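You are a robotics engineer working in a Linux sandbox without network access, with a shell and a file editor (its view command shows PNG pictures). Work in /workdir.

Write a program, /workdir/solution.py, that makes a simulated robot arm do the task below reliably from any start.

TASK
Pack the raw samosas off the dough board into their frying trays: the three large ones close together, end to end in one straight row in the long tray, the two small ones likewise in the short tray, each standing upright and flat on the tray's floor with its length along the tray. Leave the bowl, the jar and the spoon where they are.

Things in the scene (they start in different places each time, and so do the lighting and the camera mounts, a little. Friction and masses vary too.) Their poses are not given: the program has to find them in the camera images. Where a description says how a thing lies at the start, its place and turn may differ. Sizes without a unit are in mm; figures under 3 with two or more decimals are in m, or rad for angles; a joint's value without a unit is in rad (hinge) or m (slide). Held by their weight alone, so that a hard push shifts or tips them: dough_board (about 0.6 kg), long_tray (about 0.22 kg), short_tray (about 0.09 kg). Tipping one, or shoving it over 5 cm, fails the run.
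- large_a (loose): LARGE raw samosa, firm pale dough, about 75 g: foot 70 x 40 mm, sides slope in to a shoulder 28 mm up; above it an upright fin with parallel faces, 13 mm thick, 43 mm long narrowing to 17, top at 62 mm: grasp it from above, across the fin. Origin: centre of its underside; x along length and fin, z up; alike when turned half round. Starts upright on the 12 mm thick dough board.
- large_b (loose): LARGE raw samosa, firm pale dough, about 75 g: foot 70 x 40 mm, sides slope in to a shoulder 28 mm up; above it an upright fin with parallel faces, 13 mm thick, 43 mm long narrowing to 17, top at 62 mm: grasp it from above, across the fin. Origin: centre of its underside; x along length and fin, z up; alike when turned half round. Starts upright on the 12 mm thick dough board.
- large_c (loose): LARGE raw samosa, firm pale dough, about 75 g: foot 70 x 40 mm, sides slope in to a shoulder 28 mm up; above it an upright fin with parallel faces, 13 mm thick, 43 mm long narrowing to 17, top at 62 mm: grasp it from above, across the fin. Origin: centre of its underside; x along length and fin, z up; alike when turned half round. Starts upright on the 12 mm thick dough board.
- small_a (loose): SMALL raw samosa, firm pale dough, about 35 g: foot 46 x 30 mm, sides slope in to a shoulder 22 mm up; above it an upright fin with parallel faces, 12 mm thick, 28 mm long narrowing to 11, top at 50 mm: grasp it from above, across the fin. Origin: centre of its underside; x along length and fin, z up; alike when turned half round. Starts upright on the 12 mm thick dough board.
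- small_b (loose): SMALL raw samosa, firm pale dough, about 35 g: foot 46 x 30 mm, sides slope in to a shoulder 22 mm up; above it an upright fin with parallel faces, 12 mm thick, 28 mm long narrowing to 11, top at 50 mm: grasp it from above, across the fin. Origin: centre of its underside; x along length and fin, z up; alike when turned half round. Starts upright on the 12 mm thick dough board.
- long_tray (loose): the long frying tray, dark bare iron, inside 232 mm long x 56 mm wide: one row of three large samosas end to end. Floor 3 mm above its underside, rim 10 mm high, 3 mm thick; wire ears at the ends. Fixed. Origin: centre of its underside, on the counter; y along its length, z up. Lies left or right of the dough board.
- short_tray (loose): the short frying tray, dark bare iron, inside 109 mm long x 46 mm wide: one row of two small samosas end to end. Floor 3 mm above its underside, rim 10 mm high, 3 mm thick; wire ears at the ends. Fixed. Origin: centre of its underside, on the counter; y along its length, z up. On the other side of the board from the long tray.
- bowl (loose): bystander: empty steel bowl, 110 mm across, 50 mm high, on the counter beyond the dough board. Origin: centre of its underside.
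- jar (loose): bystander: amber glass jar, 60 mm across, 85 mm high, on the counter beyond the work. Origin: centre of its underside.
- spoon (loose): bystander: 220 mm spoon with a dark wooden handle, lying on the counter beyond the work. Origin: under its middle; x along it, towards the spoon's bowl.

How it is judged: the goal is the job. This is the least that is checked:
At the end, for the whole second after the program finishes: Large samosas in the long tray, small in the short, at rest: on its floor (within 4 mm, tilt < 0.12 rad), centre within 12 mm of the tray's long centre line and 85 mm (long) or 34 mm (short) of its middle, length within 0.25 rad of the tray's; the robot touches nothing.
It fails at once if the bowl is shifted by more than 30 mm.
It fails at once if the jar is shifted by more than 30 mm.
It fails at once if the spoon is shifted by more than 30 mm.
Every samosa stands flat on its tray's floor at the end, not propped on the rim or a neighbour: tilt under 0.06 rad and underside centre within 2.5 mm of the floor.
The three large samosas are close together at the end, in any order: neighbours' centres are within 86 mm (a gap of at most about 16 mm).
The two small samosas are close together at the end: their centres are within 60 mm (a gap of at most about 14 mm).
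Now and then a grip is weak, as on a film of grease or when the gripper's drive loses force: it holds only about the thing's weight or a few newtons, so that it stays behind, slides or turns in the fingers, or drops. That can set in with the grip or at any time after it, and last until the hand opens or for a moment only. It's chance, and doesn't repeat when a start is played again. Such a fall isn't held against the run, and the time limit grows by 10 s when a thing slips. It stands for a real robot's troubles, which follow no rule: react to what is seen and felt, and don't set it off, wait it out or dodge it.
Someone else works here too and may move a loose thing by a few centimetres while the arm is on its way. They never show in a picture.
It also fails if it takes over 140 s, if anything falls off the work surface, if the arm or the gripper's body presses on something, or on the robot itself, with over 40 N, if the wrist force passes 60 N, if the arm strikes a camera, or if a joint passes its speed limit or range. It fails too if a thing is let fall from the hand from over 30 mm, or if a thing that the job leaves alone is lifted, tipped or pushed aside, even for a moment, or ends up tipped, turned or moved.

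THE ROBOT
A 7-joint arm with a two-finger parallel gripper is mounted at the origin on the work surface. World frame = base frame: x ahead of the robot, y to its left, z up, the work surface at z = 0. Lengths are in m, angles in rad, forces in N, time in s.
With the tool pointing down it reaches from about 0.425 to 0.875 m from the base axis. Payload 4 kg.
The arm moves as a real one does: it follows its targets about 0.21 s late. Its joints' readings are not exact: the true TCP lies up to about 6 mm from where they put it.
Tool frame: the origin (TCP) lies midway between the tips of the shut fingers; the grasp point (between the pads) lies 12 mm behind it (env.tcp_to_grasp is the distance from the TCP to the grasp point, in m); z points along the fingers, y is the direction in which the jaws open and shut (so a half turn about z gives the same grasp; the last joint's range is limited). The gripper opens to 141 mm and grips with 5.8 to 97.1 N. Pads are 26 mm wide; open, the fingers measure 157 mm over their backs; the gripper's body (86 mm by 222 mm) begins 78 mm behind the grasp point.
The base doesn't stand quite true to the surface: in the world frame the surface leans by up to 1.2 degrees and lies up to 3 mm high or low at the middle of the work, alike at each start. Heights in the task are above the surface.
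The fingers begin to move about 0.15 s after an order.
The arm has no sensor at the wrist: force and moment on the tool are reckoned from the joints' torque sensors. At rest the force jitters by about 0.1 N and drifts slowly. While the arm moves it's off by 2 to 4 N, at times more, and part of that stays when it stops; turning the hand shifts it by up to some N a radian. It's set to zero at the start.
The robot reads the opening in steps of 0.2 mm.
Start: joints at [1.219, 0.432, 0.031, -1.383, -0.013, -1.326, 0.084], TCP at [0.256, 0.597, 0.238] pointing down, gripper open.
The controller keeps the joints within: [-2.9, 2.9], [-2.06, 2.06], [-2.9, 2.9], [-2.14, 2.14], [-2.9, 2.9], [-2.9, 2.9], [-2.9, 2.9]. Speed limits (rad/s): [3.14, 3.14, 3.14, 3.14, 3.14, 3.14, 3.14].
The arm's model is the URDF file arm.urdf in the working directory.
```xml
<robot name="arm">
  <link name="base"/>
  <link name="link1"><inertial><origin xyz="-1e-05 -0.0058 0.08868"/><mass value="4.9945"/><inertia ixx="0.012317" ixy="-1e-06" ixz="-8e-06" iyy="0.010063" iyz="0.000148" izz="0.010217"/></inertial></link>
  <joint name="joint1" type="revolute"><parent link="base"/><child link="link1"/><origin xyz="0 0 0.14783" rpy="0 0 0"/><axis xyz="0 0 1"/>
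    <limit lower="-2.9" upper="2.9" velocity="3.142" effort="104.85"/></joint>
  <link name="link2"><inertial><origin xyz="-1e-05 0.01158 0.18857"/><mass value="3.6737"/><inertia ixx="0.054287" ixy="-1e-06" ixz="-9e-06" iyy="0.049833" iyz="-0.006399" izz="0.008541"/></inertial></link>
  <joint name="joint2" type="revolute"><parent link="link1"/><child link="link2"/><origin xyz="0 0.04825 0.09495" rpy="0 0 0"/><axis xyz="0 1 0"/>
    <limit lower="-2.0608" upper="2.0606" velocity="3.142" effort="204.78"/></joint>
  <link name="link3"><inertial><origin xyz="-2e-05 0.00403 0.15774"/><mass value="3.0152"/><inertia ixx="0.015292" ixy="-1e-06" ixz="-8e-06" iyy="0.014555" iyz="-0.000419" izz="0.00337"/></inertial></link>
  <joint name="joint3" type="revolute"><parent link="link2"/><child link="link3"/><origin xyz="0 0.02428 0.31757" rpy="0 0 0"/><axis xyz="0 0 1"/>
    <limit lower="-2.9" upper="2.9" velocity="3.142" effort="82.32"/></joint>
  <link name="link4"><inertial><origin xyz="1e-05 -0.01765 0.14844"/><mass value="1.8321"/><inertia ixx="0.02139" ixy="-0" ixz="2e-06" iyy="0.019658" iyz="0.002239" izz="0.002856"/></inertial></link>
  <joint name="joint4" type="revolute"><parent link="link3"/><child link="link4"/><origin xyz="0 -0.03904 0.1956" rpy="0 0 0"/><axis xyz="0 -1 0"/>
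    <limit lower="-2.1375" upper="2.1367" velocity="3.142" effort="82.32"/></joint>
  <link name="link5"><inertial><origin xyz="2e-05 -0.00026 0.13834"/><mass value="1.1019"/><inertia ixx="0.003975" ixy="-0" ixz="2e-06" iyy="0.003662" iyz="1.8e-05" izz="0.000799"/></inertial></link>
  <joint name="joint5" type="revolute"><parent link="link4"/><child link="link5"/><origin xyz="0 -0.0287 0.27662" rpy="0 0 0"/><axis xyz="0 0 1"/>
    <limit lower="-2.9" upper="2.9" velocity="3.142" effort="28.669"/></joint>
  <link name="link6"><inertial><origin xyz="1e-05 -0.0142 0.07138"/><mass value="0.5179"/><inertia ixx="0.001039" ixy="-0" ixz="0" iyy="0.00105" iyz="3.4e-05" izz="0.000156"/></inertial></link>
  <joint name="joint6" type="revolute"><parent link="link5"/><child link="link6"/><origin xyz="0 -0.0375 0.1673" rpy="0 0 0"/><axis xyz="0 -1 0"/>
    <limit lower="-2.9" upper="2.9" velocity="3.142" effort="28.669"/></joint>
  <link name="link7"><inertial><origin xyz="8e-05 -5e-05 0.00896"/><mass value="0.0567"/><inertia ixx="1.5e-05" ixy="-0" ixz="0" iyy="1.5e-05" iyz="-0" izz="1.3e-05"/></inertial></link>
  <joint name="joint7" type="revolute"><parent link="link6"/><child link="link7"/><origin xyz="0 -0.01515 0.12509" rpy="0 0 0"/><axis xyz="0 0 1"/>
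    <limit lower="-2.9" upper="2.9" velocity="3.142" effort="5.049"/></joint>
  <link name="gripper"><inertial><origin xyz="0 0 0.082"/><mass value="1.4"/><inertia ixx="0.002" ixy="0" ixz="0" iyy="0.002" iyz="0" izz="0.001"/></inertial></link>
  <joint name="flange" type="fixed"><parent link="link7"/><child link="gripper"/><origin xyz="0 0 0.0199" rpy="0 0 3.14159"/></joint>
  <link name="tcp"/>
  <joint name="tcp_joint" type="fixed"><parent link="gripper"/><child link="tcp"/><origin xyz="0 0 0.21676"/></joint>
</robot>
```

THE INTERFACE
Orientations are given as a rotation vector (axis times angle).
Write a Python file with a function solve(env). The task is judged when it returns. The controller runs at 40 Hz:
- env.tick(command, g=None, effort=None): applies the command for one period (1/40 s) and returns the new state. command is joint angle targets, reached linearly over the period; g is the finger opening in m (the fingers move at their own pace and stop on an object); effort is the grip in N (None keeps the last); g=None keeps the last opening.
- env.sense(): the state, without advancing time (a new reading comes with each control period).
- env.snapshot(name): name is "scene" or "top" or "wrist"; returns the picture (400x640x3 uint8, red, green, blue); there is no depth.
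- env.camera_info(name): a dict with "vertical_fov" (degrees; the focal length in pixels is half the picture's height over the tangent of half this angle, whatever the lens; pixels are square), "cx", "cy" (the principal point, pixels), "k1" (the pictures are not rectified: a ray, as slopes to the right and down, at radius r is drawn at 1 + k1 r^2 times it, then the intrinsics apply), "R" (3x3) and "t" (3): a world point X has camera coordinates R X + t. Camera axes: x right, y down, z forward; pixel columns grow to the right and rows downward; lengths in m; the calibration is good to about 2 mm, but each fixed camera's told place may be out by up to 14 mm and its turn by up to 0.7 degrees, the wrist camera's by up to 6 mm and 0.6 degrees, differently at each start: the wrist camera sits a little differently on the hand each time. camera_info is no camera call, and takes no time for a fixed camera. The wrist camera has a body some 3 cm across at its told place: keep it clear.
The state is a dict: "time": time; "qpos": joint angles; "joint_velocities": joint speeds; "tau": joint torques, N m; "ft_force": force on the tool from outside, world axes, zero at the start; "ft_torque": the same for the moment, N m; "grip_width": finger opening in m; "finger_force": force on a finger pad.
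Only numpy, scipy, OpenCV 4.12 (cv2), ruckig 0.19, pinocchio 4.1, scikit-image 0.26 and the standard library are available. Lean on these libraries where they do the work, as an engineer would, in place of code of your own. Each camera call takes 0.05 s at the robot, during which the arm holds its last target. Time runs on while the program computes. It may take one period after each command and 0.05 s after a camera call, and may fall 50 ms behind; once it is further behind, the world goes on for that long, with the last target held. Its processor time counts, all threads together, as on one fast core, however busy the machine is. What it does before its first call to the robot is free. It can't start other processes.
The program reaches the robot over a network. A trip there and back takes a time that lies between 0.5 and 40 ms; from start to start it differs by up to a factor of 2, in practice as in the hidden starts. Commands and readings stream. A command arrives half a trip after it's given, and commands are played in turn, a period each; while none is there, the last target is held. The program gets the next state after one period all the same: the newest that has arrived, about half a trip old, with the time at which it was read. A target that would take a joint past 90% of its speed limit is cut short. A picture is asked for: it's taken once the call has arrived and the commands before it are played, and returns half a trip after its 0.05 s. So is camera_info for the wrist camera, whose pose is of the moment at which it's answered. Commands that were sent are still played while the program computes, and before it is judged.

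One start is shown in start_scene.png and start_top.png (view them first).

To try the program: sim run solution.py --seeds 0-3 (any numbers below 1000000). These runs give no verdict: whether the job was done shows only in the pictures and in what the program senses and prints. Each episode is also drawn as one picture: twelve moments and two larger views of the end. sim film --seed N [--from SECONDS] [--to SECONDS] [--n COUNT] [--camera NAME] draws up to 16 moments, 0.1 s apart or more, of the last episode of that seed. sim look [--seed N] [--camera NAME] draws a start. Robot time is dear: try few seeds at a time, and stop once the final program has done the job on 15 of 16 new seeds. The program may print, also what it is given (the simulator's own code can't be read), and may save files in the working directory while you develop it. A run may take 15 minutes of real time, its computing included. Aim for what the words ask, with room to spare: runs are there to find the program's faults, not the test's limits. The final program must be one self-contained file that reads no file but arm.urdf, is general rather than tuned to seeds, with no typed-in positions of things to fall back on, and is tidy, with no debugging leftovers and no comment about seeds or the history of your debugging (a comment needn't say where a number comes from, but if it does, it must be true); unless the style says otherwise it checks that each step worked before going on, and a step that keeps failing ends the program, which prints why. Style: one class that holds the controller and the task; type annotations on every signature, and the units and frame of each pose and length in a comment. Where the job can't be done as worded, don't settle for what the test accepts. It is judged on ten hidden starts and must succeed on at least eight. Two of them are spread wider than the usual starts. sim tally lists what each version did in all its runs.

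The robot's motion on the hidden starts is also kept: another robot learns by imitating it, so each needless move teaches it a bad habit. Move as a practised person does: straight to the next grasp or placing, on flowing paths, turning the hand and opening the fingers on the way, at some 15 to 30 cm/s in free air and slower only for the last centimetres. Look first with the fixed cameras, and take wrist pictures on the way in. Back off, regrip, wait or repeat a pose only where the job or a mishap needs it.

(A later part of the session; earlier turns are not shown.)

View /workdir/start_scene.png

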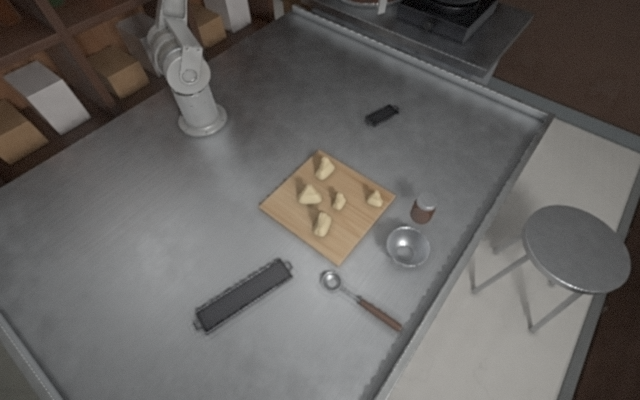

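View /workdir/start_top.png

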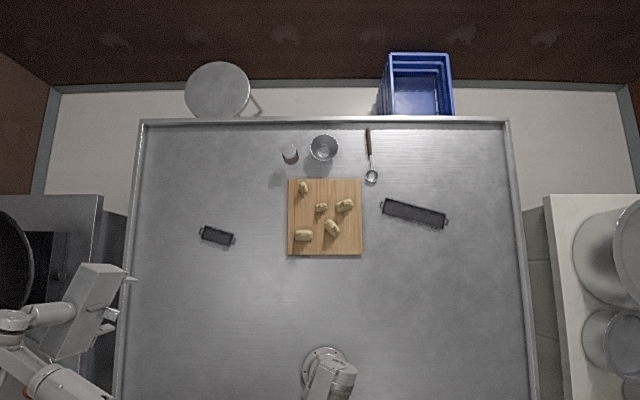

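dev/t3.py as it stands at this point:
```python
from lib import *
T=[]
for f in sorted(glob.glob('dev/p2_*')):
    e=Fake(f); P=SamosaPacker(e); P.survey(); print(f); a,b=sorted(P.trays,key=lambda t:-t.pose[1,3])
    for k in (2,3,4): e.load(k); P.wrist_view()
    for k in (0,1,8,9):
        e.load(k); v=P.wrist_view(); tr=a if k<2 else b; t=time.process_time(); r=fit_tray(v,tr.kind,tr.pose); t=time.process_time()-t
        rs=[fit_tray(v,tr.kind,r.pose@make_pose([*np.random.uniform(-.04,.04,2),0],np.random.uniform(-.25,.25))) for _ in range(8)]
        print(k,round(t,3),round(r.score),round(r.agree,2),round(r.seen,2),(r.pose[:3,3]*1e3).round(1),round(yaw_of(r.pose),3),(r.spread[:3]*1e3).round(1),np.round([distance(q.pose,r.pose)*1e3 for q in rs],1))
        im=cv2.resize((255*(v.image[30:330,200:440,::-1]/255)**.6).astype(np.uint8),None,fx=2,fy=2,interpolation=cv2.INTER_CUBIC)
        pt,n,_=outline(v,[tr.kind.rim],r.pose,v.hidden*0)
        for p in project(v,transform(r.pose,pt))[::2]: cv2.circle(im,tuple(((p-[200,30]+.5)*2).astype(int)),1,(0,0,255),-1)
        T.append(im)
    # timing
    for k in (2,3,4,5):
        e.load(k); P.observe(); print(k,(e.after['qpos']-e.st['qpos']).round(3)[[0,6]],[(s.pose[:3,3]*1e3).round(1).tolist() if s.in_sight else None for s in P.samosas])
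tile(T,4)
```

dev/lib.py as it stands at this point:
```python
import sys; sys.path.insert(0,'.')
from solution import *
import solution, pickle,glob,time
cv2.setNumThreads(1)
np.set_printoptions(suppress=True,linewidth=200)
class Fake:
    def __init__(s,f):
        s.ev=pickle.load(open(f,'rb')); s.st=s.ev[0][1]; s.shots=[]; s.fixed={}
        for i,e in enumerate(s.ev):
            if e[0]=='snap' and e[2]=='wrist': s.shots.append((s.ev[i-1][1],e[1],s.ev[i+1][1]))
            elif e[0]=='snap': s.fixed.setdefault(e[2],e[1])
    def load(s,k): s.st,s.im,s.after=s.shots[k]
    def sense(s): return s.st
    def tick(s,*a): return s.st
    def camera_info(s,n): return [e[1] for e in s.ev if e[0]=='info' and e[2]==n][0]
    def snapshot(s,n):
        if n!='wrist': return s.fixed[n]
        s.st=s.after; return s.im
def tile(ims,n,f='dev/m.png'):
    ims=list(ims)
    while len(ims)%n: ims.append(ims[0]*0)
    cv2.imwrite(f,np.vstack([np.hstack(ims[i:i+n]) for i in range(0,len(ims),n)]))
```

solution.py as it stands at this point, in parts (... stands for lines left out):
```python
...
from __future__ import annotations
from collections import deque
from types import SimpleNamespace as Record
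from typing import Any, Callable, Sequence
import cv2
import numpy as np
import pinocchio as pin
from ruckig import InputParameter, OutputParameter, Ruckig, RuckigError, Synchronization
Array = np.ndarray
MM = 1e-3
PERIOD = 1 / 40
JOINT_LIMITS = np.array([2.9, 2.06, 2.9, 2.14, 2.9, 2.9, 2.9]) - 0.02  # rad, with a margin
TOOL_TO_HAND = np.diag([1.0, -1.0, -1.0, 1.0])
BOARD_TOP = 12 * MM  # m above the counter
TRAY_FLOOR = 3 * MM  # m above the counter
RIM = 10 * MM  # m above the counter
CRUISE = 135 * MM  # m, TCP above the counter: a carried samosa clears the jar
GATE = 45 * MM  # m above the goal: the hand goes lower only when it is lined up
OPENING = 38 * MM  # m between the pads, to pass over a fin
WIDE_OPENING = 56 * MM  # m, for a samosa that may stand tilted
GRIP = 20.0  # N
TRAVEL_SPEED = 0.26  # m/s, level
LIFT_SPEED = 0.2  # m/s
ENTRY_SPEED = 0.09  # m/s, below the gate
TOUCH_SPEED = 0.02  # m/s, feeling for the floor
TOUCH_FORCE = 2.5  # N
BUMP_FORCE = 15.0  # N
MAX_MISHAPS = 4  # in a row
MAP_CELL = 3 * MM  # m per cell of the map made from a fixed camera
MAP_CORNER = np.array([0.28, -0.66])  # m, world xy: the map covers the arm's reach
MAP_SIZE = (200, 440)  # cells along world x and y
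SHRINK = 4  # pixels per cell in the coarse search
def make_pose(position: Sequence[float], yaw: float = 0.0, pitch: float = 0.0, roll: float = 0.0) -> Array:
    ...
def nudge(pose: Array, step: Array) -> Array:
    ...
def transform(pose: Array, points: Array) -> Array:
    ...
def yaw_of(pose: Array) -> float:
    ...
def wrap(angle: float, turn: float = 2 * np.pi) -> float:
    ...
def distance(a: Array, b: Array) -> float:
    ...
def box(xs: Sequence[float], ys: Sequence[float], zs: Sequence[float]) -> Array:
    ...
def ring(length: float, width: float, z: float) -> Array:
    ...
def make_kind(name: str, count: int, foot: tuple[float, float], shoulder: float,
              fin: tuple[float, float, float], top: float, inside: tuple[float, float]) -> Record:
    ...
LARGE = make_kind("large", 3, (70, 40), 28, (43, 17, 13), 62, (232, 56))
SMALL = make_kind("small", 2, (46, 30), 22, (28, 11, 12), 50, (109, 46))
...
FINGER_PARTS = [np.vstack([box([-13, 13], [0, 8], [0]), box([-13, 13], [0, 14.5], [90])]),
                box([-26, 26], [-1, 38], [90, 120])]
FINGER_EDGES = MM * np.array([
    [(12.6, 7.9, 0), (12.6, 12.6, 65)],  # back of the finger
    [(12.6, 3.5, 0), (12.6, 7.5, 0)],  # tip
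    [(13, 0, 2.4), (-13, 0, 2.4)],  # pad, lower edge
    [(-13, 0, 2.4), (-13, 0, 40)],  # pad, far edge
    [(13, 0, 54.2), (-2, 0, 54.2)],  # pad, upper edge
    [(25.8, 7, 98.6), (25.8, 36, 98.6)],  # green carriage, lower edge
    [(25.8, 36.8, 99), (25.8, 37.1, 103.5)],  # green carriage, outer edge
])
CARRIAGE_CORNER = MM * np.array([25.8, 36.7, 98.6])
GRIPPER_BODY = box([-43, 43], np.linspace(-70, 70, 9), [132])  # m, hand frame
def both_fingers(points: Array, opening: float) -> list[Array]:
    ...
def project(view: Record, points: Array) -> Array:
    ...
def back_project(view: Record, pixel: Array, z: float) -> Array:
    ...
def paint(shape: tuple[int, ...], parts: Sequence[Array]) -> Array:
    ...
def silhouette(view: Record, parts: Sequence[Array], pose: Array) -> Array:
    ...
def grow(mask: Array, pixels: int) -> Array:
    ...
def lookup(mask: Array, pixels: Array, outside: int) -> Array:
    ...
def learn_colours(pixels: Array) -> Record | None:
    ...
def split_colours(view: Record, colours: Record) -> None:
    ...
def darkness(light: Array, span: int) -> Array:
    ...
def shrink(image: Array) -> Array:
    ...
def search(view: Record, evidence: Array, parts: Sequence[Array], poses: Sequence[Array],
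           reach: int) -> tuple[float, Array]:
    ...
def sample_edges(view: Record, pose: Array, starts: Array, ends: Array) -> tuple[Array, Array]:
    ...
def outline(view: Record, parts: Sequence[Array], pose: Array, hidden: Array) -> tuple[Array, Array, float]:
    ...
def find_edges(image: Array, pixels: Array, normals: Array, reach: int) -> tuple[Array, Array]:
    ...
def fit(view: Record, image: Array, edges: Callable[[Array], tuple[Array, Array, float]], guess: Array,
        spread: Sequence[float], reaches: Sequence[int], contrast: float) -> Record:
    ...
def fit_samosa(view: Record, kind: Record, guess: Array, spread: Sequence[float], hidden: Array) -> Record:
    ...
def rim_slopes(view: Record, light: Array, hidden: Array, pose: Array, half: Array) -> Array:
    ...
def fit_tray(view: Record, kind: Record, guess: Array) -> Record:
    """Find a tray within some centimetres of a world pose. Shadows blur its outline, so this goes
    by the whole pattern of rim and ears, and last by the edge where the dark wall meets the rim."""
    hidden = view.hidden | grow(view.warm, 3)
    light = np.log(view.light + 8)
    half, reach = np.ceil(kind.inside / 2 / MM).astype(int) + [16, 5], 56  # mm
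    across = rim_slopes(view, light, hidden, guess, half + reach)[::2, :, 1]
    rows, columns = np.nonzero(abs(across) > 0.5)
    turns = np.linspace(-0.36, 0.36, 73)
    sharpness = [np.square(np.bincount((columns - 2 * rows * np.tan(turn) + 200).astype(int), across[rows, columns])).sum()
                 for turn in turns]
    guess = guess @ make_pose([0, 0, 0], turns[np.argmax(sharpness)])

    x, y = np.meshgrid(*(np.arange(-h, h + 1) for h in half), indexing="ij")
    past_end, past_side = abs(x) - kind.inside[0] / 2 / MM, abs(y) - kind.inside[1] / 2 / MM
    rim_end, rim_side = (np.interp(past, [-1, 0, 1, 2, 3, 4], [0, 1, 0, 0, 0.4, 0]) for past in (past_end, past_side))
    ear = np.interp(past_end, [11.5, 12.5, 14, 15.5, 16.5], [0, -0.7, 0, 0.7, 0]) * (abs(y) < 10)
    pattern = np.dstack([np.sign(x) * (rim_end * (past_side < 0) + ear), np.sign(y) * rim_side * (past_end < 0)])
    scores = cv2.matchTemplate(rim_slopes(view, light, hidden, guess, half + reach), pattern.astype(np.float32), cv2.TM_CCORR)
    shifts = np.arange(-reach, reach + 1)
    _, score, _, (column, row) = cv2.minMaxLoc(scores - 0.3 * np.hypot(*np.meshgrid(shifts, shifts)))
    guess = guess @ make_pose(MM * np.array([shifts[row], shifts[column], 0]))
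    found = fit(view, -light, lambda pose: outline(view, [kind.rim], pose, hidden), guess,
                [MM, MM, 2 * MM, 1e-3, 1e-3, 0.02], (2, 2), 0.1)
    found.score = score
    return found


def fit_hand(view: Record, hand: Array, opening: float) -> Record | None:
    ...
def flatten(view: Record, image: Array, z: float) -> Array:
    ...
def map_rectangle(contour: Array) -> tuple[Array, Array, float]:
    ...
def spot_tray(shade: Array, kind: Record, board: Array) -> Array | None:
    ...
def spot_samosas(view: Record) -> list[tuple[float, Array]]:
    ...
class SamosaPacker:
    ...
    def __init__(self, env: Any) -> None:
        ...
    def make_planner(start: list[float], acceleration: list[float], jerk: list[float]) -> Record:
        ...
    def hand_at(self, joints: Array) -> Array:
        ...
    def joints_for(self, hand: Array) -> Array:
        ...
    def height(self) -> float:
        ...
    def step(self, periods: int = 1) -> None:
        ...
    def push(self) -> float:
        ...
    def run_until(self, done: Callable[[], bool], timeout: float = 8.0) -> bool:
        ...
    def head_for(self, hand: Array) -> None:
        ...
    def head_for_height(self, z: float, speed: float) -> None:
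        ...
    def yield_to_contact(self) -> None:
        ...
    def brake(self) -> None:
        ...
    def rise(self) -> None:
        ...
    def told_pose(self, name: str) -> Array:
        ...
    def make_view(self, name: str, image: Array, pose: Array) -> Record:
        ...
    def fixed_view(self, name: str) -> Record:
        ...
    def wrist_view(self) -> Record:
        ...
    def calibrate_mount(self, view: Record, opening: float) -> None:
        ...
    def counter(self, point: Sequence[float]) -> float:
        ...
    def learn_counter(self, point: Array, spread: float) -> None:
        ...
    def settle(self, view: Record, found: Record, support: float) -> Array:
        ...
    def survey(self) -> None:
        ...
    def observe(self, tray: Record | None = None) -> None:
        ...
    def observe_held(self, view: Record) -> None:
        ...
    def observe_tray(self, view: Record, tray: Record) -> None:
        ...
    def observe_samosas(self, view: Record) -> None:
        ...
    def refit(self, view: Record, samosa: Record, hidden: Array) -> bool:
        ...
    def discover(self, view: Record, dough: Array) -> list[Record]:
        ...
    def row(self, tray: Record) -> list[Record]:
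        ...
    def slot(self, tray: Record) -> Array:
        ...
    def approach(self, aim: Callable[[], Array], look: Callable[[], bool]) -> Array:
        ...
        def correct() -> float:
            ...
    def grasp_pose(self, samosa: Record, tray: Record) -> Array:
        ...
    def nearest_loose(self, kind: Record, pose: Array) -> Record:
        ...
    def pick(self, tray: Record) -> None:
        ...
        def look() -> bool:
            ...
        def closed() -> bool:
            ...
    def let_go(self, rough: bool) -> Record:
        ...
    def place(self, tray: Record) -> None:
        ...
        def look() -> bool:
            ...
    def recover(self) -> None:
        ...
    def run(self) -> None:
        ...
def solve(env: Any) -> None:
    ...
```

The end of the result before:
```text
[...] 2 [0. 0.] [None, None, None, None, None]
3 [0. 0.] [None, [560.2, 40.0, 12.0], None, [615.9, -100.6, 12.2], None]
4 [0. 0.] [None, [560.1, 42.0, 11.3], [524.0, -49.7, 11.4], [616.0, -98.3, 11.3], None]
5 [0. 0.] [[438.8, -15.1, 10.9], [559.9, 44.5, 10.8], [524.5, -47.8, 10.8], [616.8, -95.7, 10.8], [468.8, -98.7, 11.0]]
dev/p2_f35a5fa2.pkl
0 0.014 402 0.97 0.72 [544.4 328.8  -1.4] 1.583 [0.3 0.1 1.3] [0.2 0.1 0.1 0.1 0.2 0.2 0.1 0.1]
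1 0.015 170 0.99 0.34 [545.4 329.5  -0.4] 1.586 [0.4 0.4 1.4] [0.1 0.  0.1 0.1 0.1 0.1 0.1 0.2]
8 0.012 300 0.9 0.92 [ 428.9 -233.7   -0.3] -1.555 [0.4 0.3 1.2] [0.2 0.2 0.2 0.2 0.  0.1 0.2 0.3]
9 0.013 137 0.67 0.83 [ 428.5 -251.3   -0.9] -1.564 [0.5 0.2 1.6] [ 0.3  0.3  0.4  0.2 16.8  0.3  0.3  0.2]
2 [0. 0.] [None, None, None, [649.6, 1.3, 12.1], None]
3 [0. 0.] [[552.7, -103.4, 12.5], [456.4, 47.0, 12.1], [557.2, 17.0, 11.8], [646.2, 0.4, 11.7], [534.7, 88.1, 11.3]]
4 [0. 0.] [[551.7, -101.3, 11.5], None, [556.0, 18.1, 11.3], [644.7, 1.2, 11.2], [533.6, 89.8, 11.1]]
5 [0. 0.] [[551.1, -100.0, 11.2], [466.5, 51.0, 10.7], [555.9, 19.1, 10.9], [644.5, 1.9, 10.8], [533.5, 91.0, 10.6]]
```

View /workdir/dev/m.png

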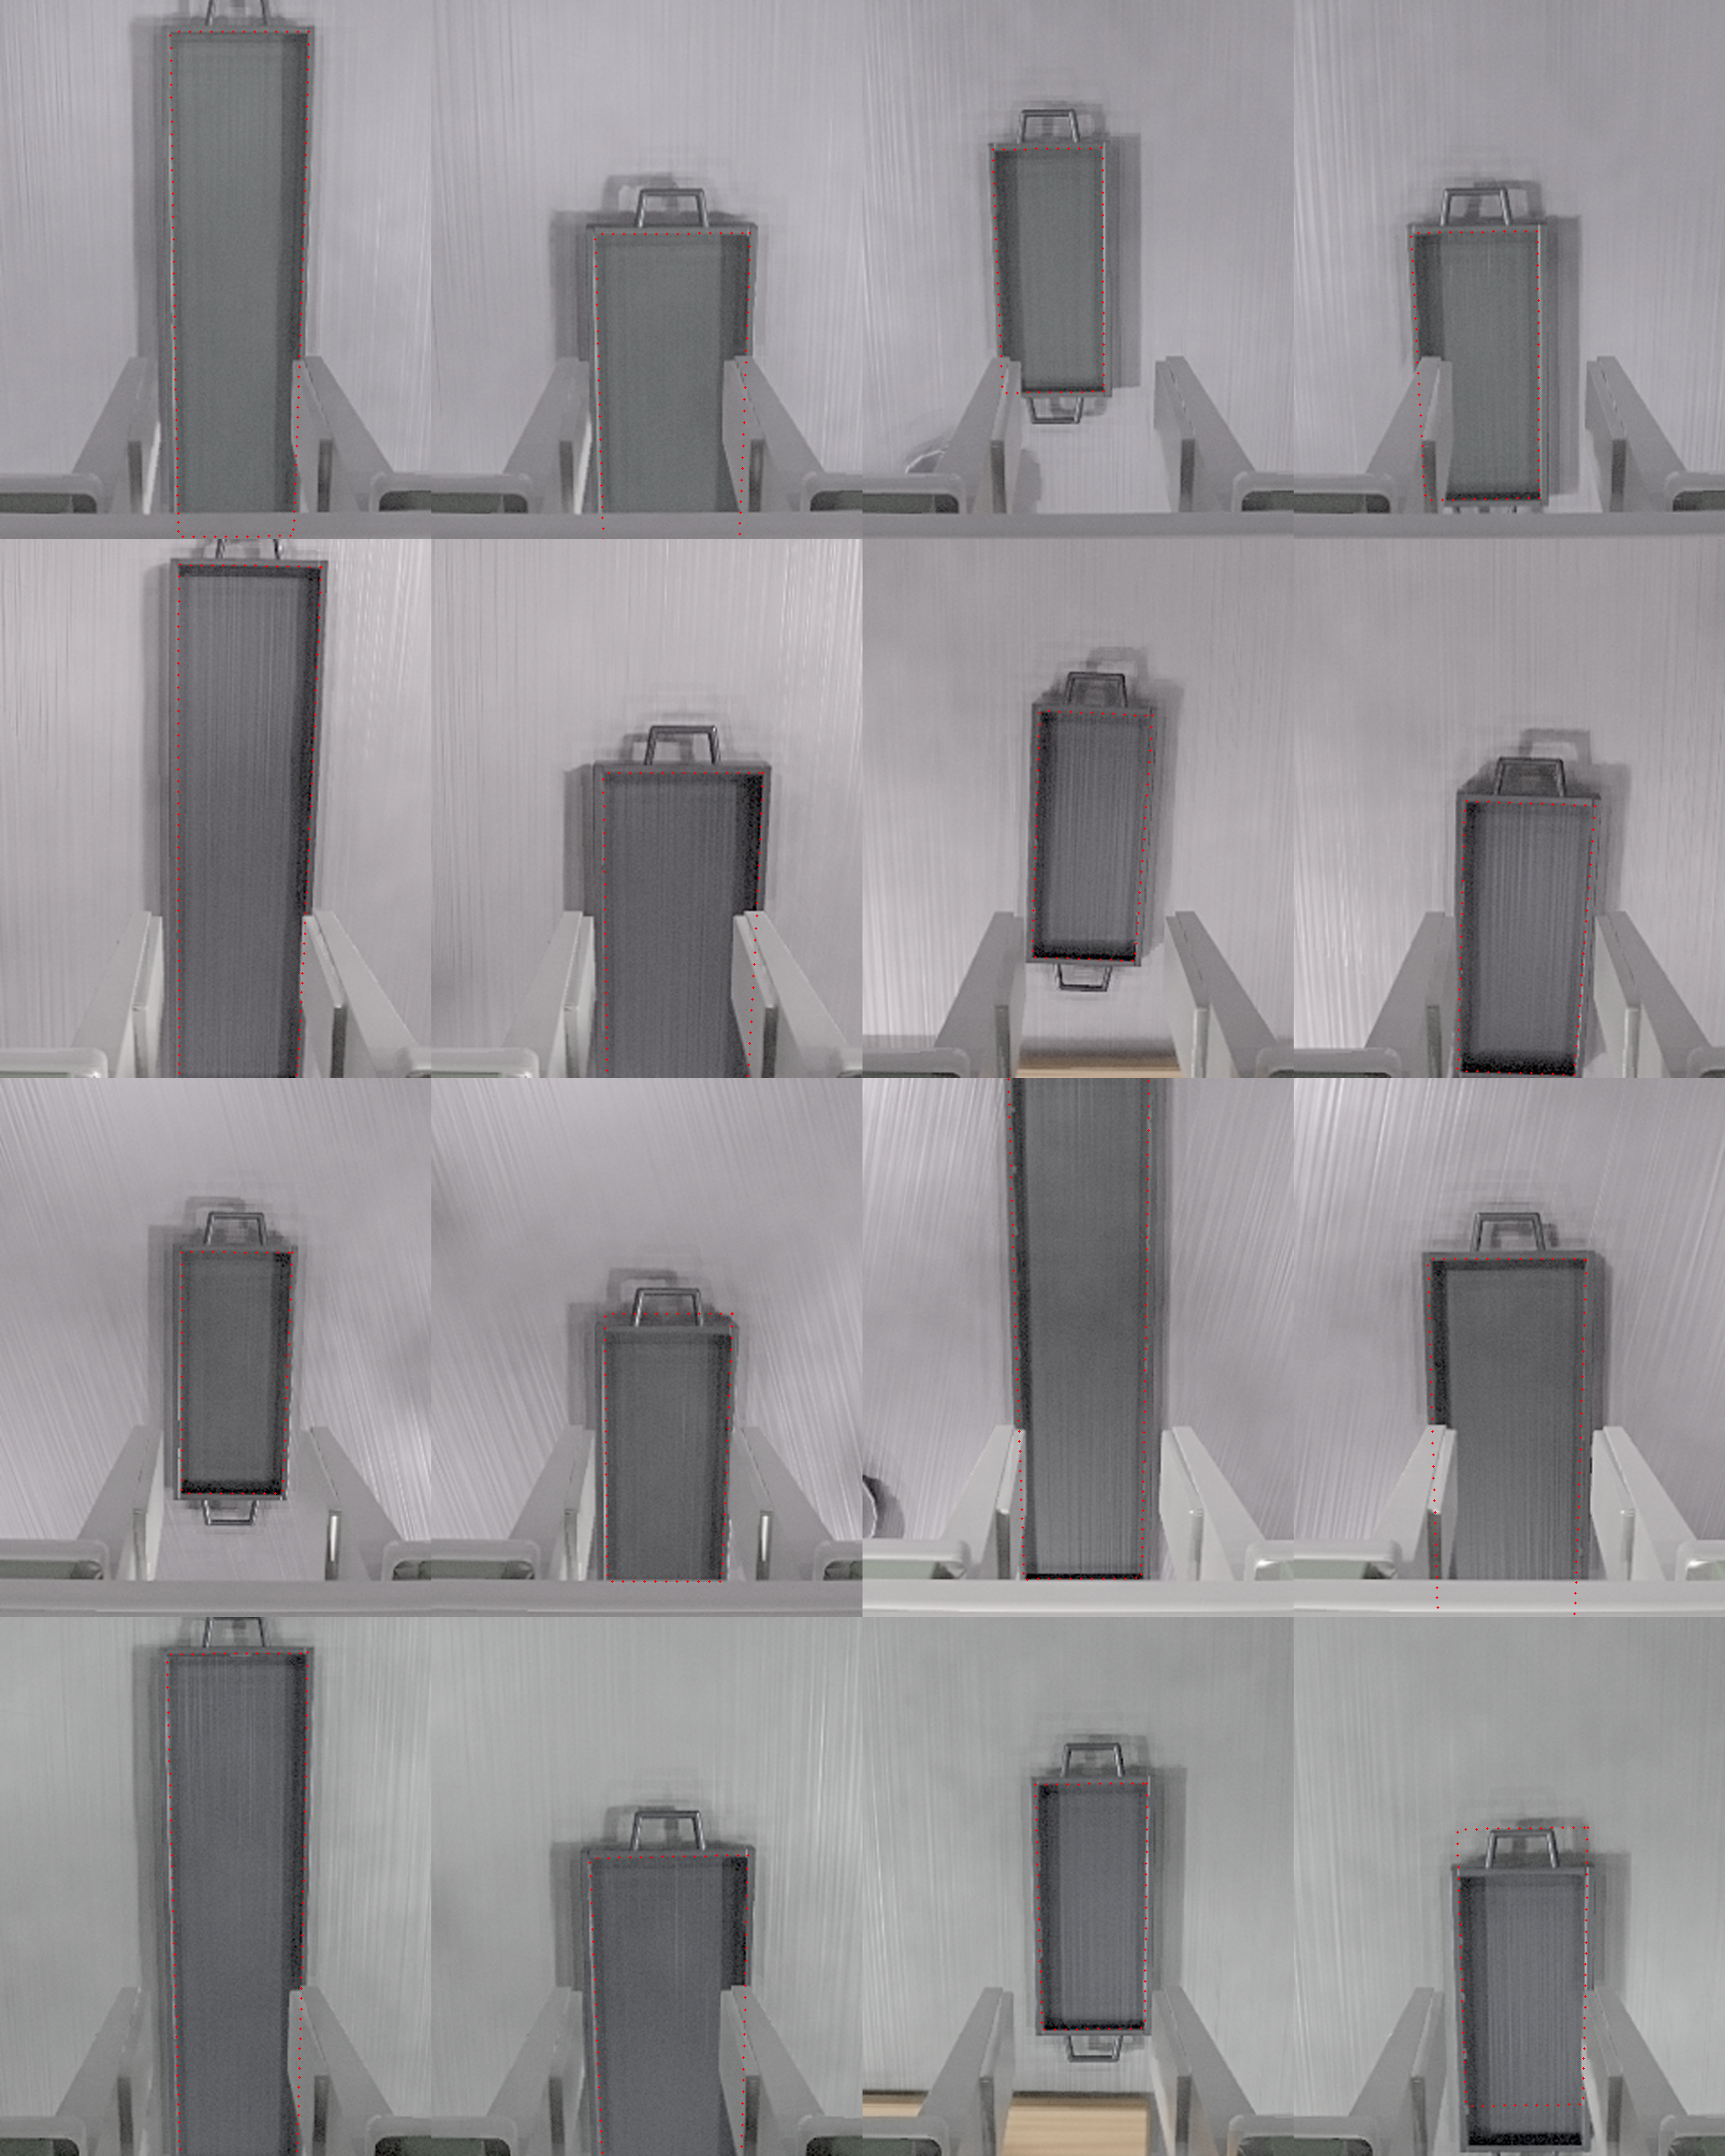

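```bash
cd /workdir; python3 - <<'E'
s=open('solution.py').read()
a=s.index("    rim_end, rim_side = ("); b=s.index("    pattern = np.dstack")
s=s[:a]+'''    rim_end = np.interp(past_end, [-24, -20, -2, -1, 0, 1, 2, 3, 4], [0, -0.3, -0.3, 0, 1, 0, 0, 0.4, 0])
    rim_side = np.interp(past_side, [-8, -6, -2, -1, 0, 1, 2, 3, 4], [0, -0.2, -0.2, 0, 1, 0, 0, 0.4, 0])
    ear = np.interp(past_end, [14, 15, 16, 17, 18], [0, -0.7, 0, 0.7, 0]) * (abs(y) < 10)
'''+s[b:]
s=s.replace("astype(int) + [16, 5], 56","astype(int) + [18, 5], 56")
open('solution.py','w').write(s)
E
python3 dev/t3.py | grep -v None
cat > dev/t4.py <<'E'
from lib import *
from scipy.optimize import least_squares
A=[];O=[]
for n,f in enumerate(sorted(glob.glob('dev/p2_*'))):
    e=Fake(f); P=SamosaPacker(e); P.survey(); a,b=sorted(P.trays,key=lambda t:-t.pose[1,3])
    for k in (2,3,4): e.load(k); P.wrist_view()
    for k in (0,8):
        e.load(k); v=P.wrist_view(); tr=a if k<2 else b; r=fit_tray(v,tr.kind,tr.pose); h=int(tr.kind.inside[0]*500)
        m=rim_slopes(v,np.log(v.light+8),v.hidden,r.pose,np.array([h+30,40])); A.append(m[-60:])
    for k in (5,4,3,2,6):
        e.load(k); P.observe(); e.load(k); v=P.wrist_view(); e.load(k)
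        for j,s in enumerate(P.samosas):
            r=fit_samosa(v,s.kind,s.pose,[.01,.01,.005,1e-3,1e-3,.3],v.hidden)
            if r.agree>.8 and r.seen>.8: O.append((n,j,k,e.st,e.after,P.mount.copy(),(np.linalg.inv(v.pose)@r.pose)[:3,3],r.pose[2,3],s.kind.name))
M=np.mean(A,0); print(M[28:52,35:46,0].mean(1).round(2))
cv2.imwrite('dev/m.png',cv2.resize(np.hstack([M[...,0],M[...,1]])*127+128,None,fx=8,fy=8,interpolation=0).astype(np.uint8))
def res(x):
    G={}
    for n,j,k,a,b,M,c,z,_ in O:
        q=a['qpos']+(b['qpos']-a['qpos'])*(1-x[0]/(b['time']-a['time'])); C=P.hand_at(q)@make_pose([0,0,0],0,x[1],x[2])@M; p=transform(C,c); ray=p-C[:3,3]; p=p+ray*(x[3]-p[2])/ray[2]
        G.setdefault((n,j),[]).append(p[:2])
    return np.concatenate([(np.array(g)-np.mean(g,0)).ravel() for g in G.values()])*1e3
r=least_squares(res,[.05,0,0,.012],loss='soft_l1'); print(r.x,r.fun.std(),res([.05,0,0,.012]).std(),len(O))
for kn in('large','small'): print(kn,np.mean([o[7] for o in O if o[8]==kn]),np.std([o[7] for o in O if o[8]==kn]))
E
python3 dev/t4.py
```

View /workdir/dev/m.png

```text
dev/p2_15acb3e1.pkl
0 0.015 432 0.99 0.7 [458.1 397.4  -0.9] 1.573 [0.3 0.2 1.3] [0.  0.1 0.  0.  0.1 0.  0.  0. ]
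1 0.013 150 0.86 0.29 [458.8 401.9   0.1] 1.575 [0.3 0.6 1.4] [0.4 0.4 0.4 0.3 0.1 0.  0.2 0.9]
8 0.01 277 0.99 0.89 [ 631.8 -279.8   -0.8] -1.558 [0.4 0.2 1.2] [0.2 0.2 0.1 0.2 0.2 0.2 0.3 0.3]
9 0.01 161 0.98 0.63 [ 631.7 -280.6   -1.3] -1.556 [0.4 0.2 1.7] [0.3 0.1 0.  0.1 0.2 0.  0.1 0.3]
4 [0. 0.] [[460.1, -30.4, 11.2], [535.6, 13.4, 11.0], [641.5, -23.7, 10.2], [647.8, 104.7, 10.2], [547.3, -106.5, 10.6]]
5 [0. 0.] [[458.8, -29.2, 10.9], [535.0, 13.8, 10.5], [640.9, -23.3, 9.8], [647.3, 105.3, 9.9], [546.9, -105.7, 10.2]]
dev/p2_2e97e816.pkl
0 0.016 526 0.99 0.77 [420.6 281.9  -1.3] 1.597 [0.3 0.1 1.2] [0.1 0.2 0.1 0.1 0.1 0.1 0.1 0. ]
1 0.013 223 0.99 0.33 [421.6 282.2  -0.6] 1.6 [0.4 0.5 1.4] [0.7 0.8 0.2 0.1 0.1 0.5 1.  0.9]
8 0.012 375 0.87 0.92 [ 508.3 -250.3   -0.2] -1.614 [0.5 0.2 1.2] [0.1 0.2 0.3 0.2 0.1 0.2 0.2 0.4]
9 0.011 304 0.99 0.55 [ 508.5 -251.5    0.5] -1.615 [0.4 0.2 1.2] [0.  0.  0.1 0.1 0.  0.1 0.1 0. ]
4 [0. 0.] [[445.6, 85.3, 10.8], [638.3, -4.4, 10.4], [540.9, 4.0, 10.4], [453.1, -89.9, 10.8], [612.0, -73.7, 10.2]]
dev/p2_8ebf55e7.pkl
0 0.012 423 0.86 0.98 [588.9 277.3   0.3] 1.284 [0.4 0.2 1.2] [0.1 0.1 0.1 0.1 0.  0.  0.1 0.1]
1 0.01 156 0.86 0.44 [591.3 285.1  -0.6] 1.286 [0.5 0.3 1.6] [0.1 7.2 7.4 0.1 0.1 0.1 7.2 7.2]
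8 0.014 402 0.83 0.71 [ 579.3 -305.6   -2.8] -1.345 [0.3 0.2 1.6] [0.5 0.6 0.7 0.6 0.4 0.6 0.6 0.5]
9 0.014 221 0.8 0.34 [ 581.2 -306.3   -1.4] -1.361 [0.3 0.6 1.8] [1.1 0.9 1.2 1.9 1.1 1.7 1.8 1.3]
5 [0. 0.] [[438.8, -15.1, 10.9], [559.9, 44.5, 10.8], [524.5, -47.8, 10.8], [616.8, -95.7, 10.8], [468.8, -98.7, 11.0]]
dev/p2_f35a5fa2.pkl
0 0.014 482 0.97 0.72 [544.4 328.8  -1.4] 1.583 [0.3 0.1 1.3] [0.1 0.  0.1 0.  0.1 0.1 2.1 1.9]
1 0.013 210 0.99 0.34 [545.4 329.5  -0.4] 1.586 [0.4 0.4 1.4] [0.3 0.1 0.3 0.3 0.3 0.3 0.2 0.4]
8 0.011 342 0.9 0.92 [ 428.9 -233.7   -0.3] -1.561 [0.4 0.3 1.2] [0.2 0.2 0.2 0.3 0.2 0.2 0.1 0.2]
9 0.011 219 0.91 0.63 [ 428.4 -234.6   -0.8] -1.559 [0.4 0.2 1.7] [0.3 0.2 0.2 0.4 0.4 0.3 0.3 0.4]
3 [0. 0.] [[552.7, -103.4, 12.5], [456.4, 47.0, 12.1], [557.2, 17.0, 11.8], [646.2, 0.4, 11.7], [534.7, 88.1, 11.3]]
5 [0. 0.] [[551.1, -100.0, 11.2], [466.5, 51.0, 10.7], [555.9, 19.1, 10.9], [644.5, 1.9, 10.8], [533.5, 91.0, 10.6]]
[ 0.25  0.48  0.49  0.05  0.09  0.21  0.18  0.19  0.2   0.05 -0.2  -0.2   0.12  0.01 -0.62 -0.48  0.19  0.72  0.73  0.2  -0.03  0.24  0.33  0.2 ]
[ 0.04997362 -0.00930943  0.01172582  0.01429991] 0.5420930605698857 0.897944784901982 52
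large 0.008575043141985853 0.001185513607591702
small 0.009415617343940252 0.000965442844513815
```

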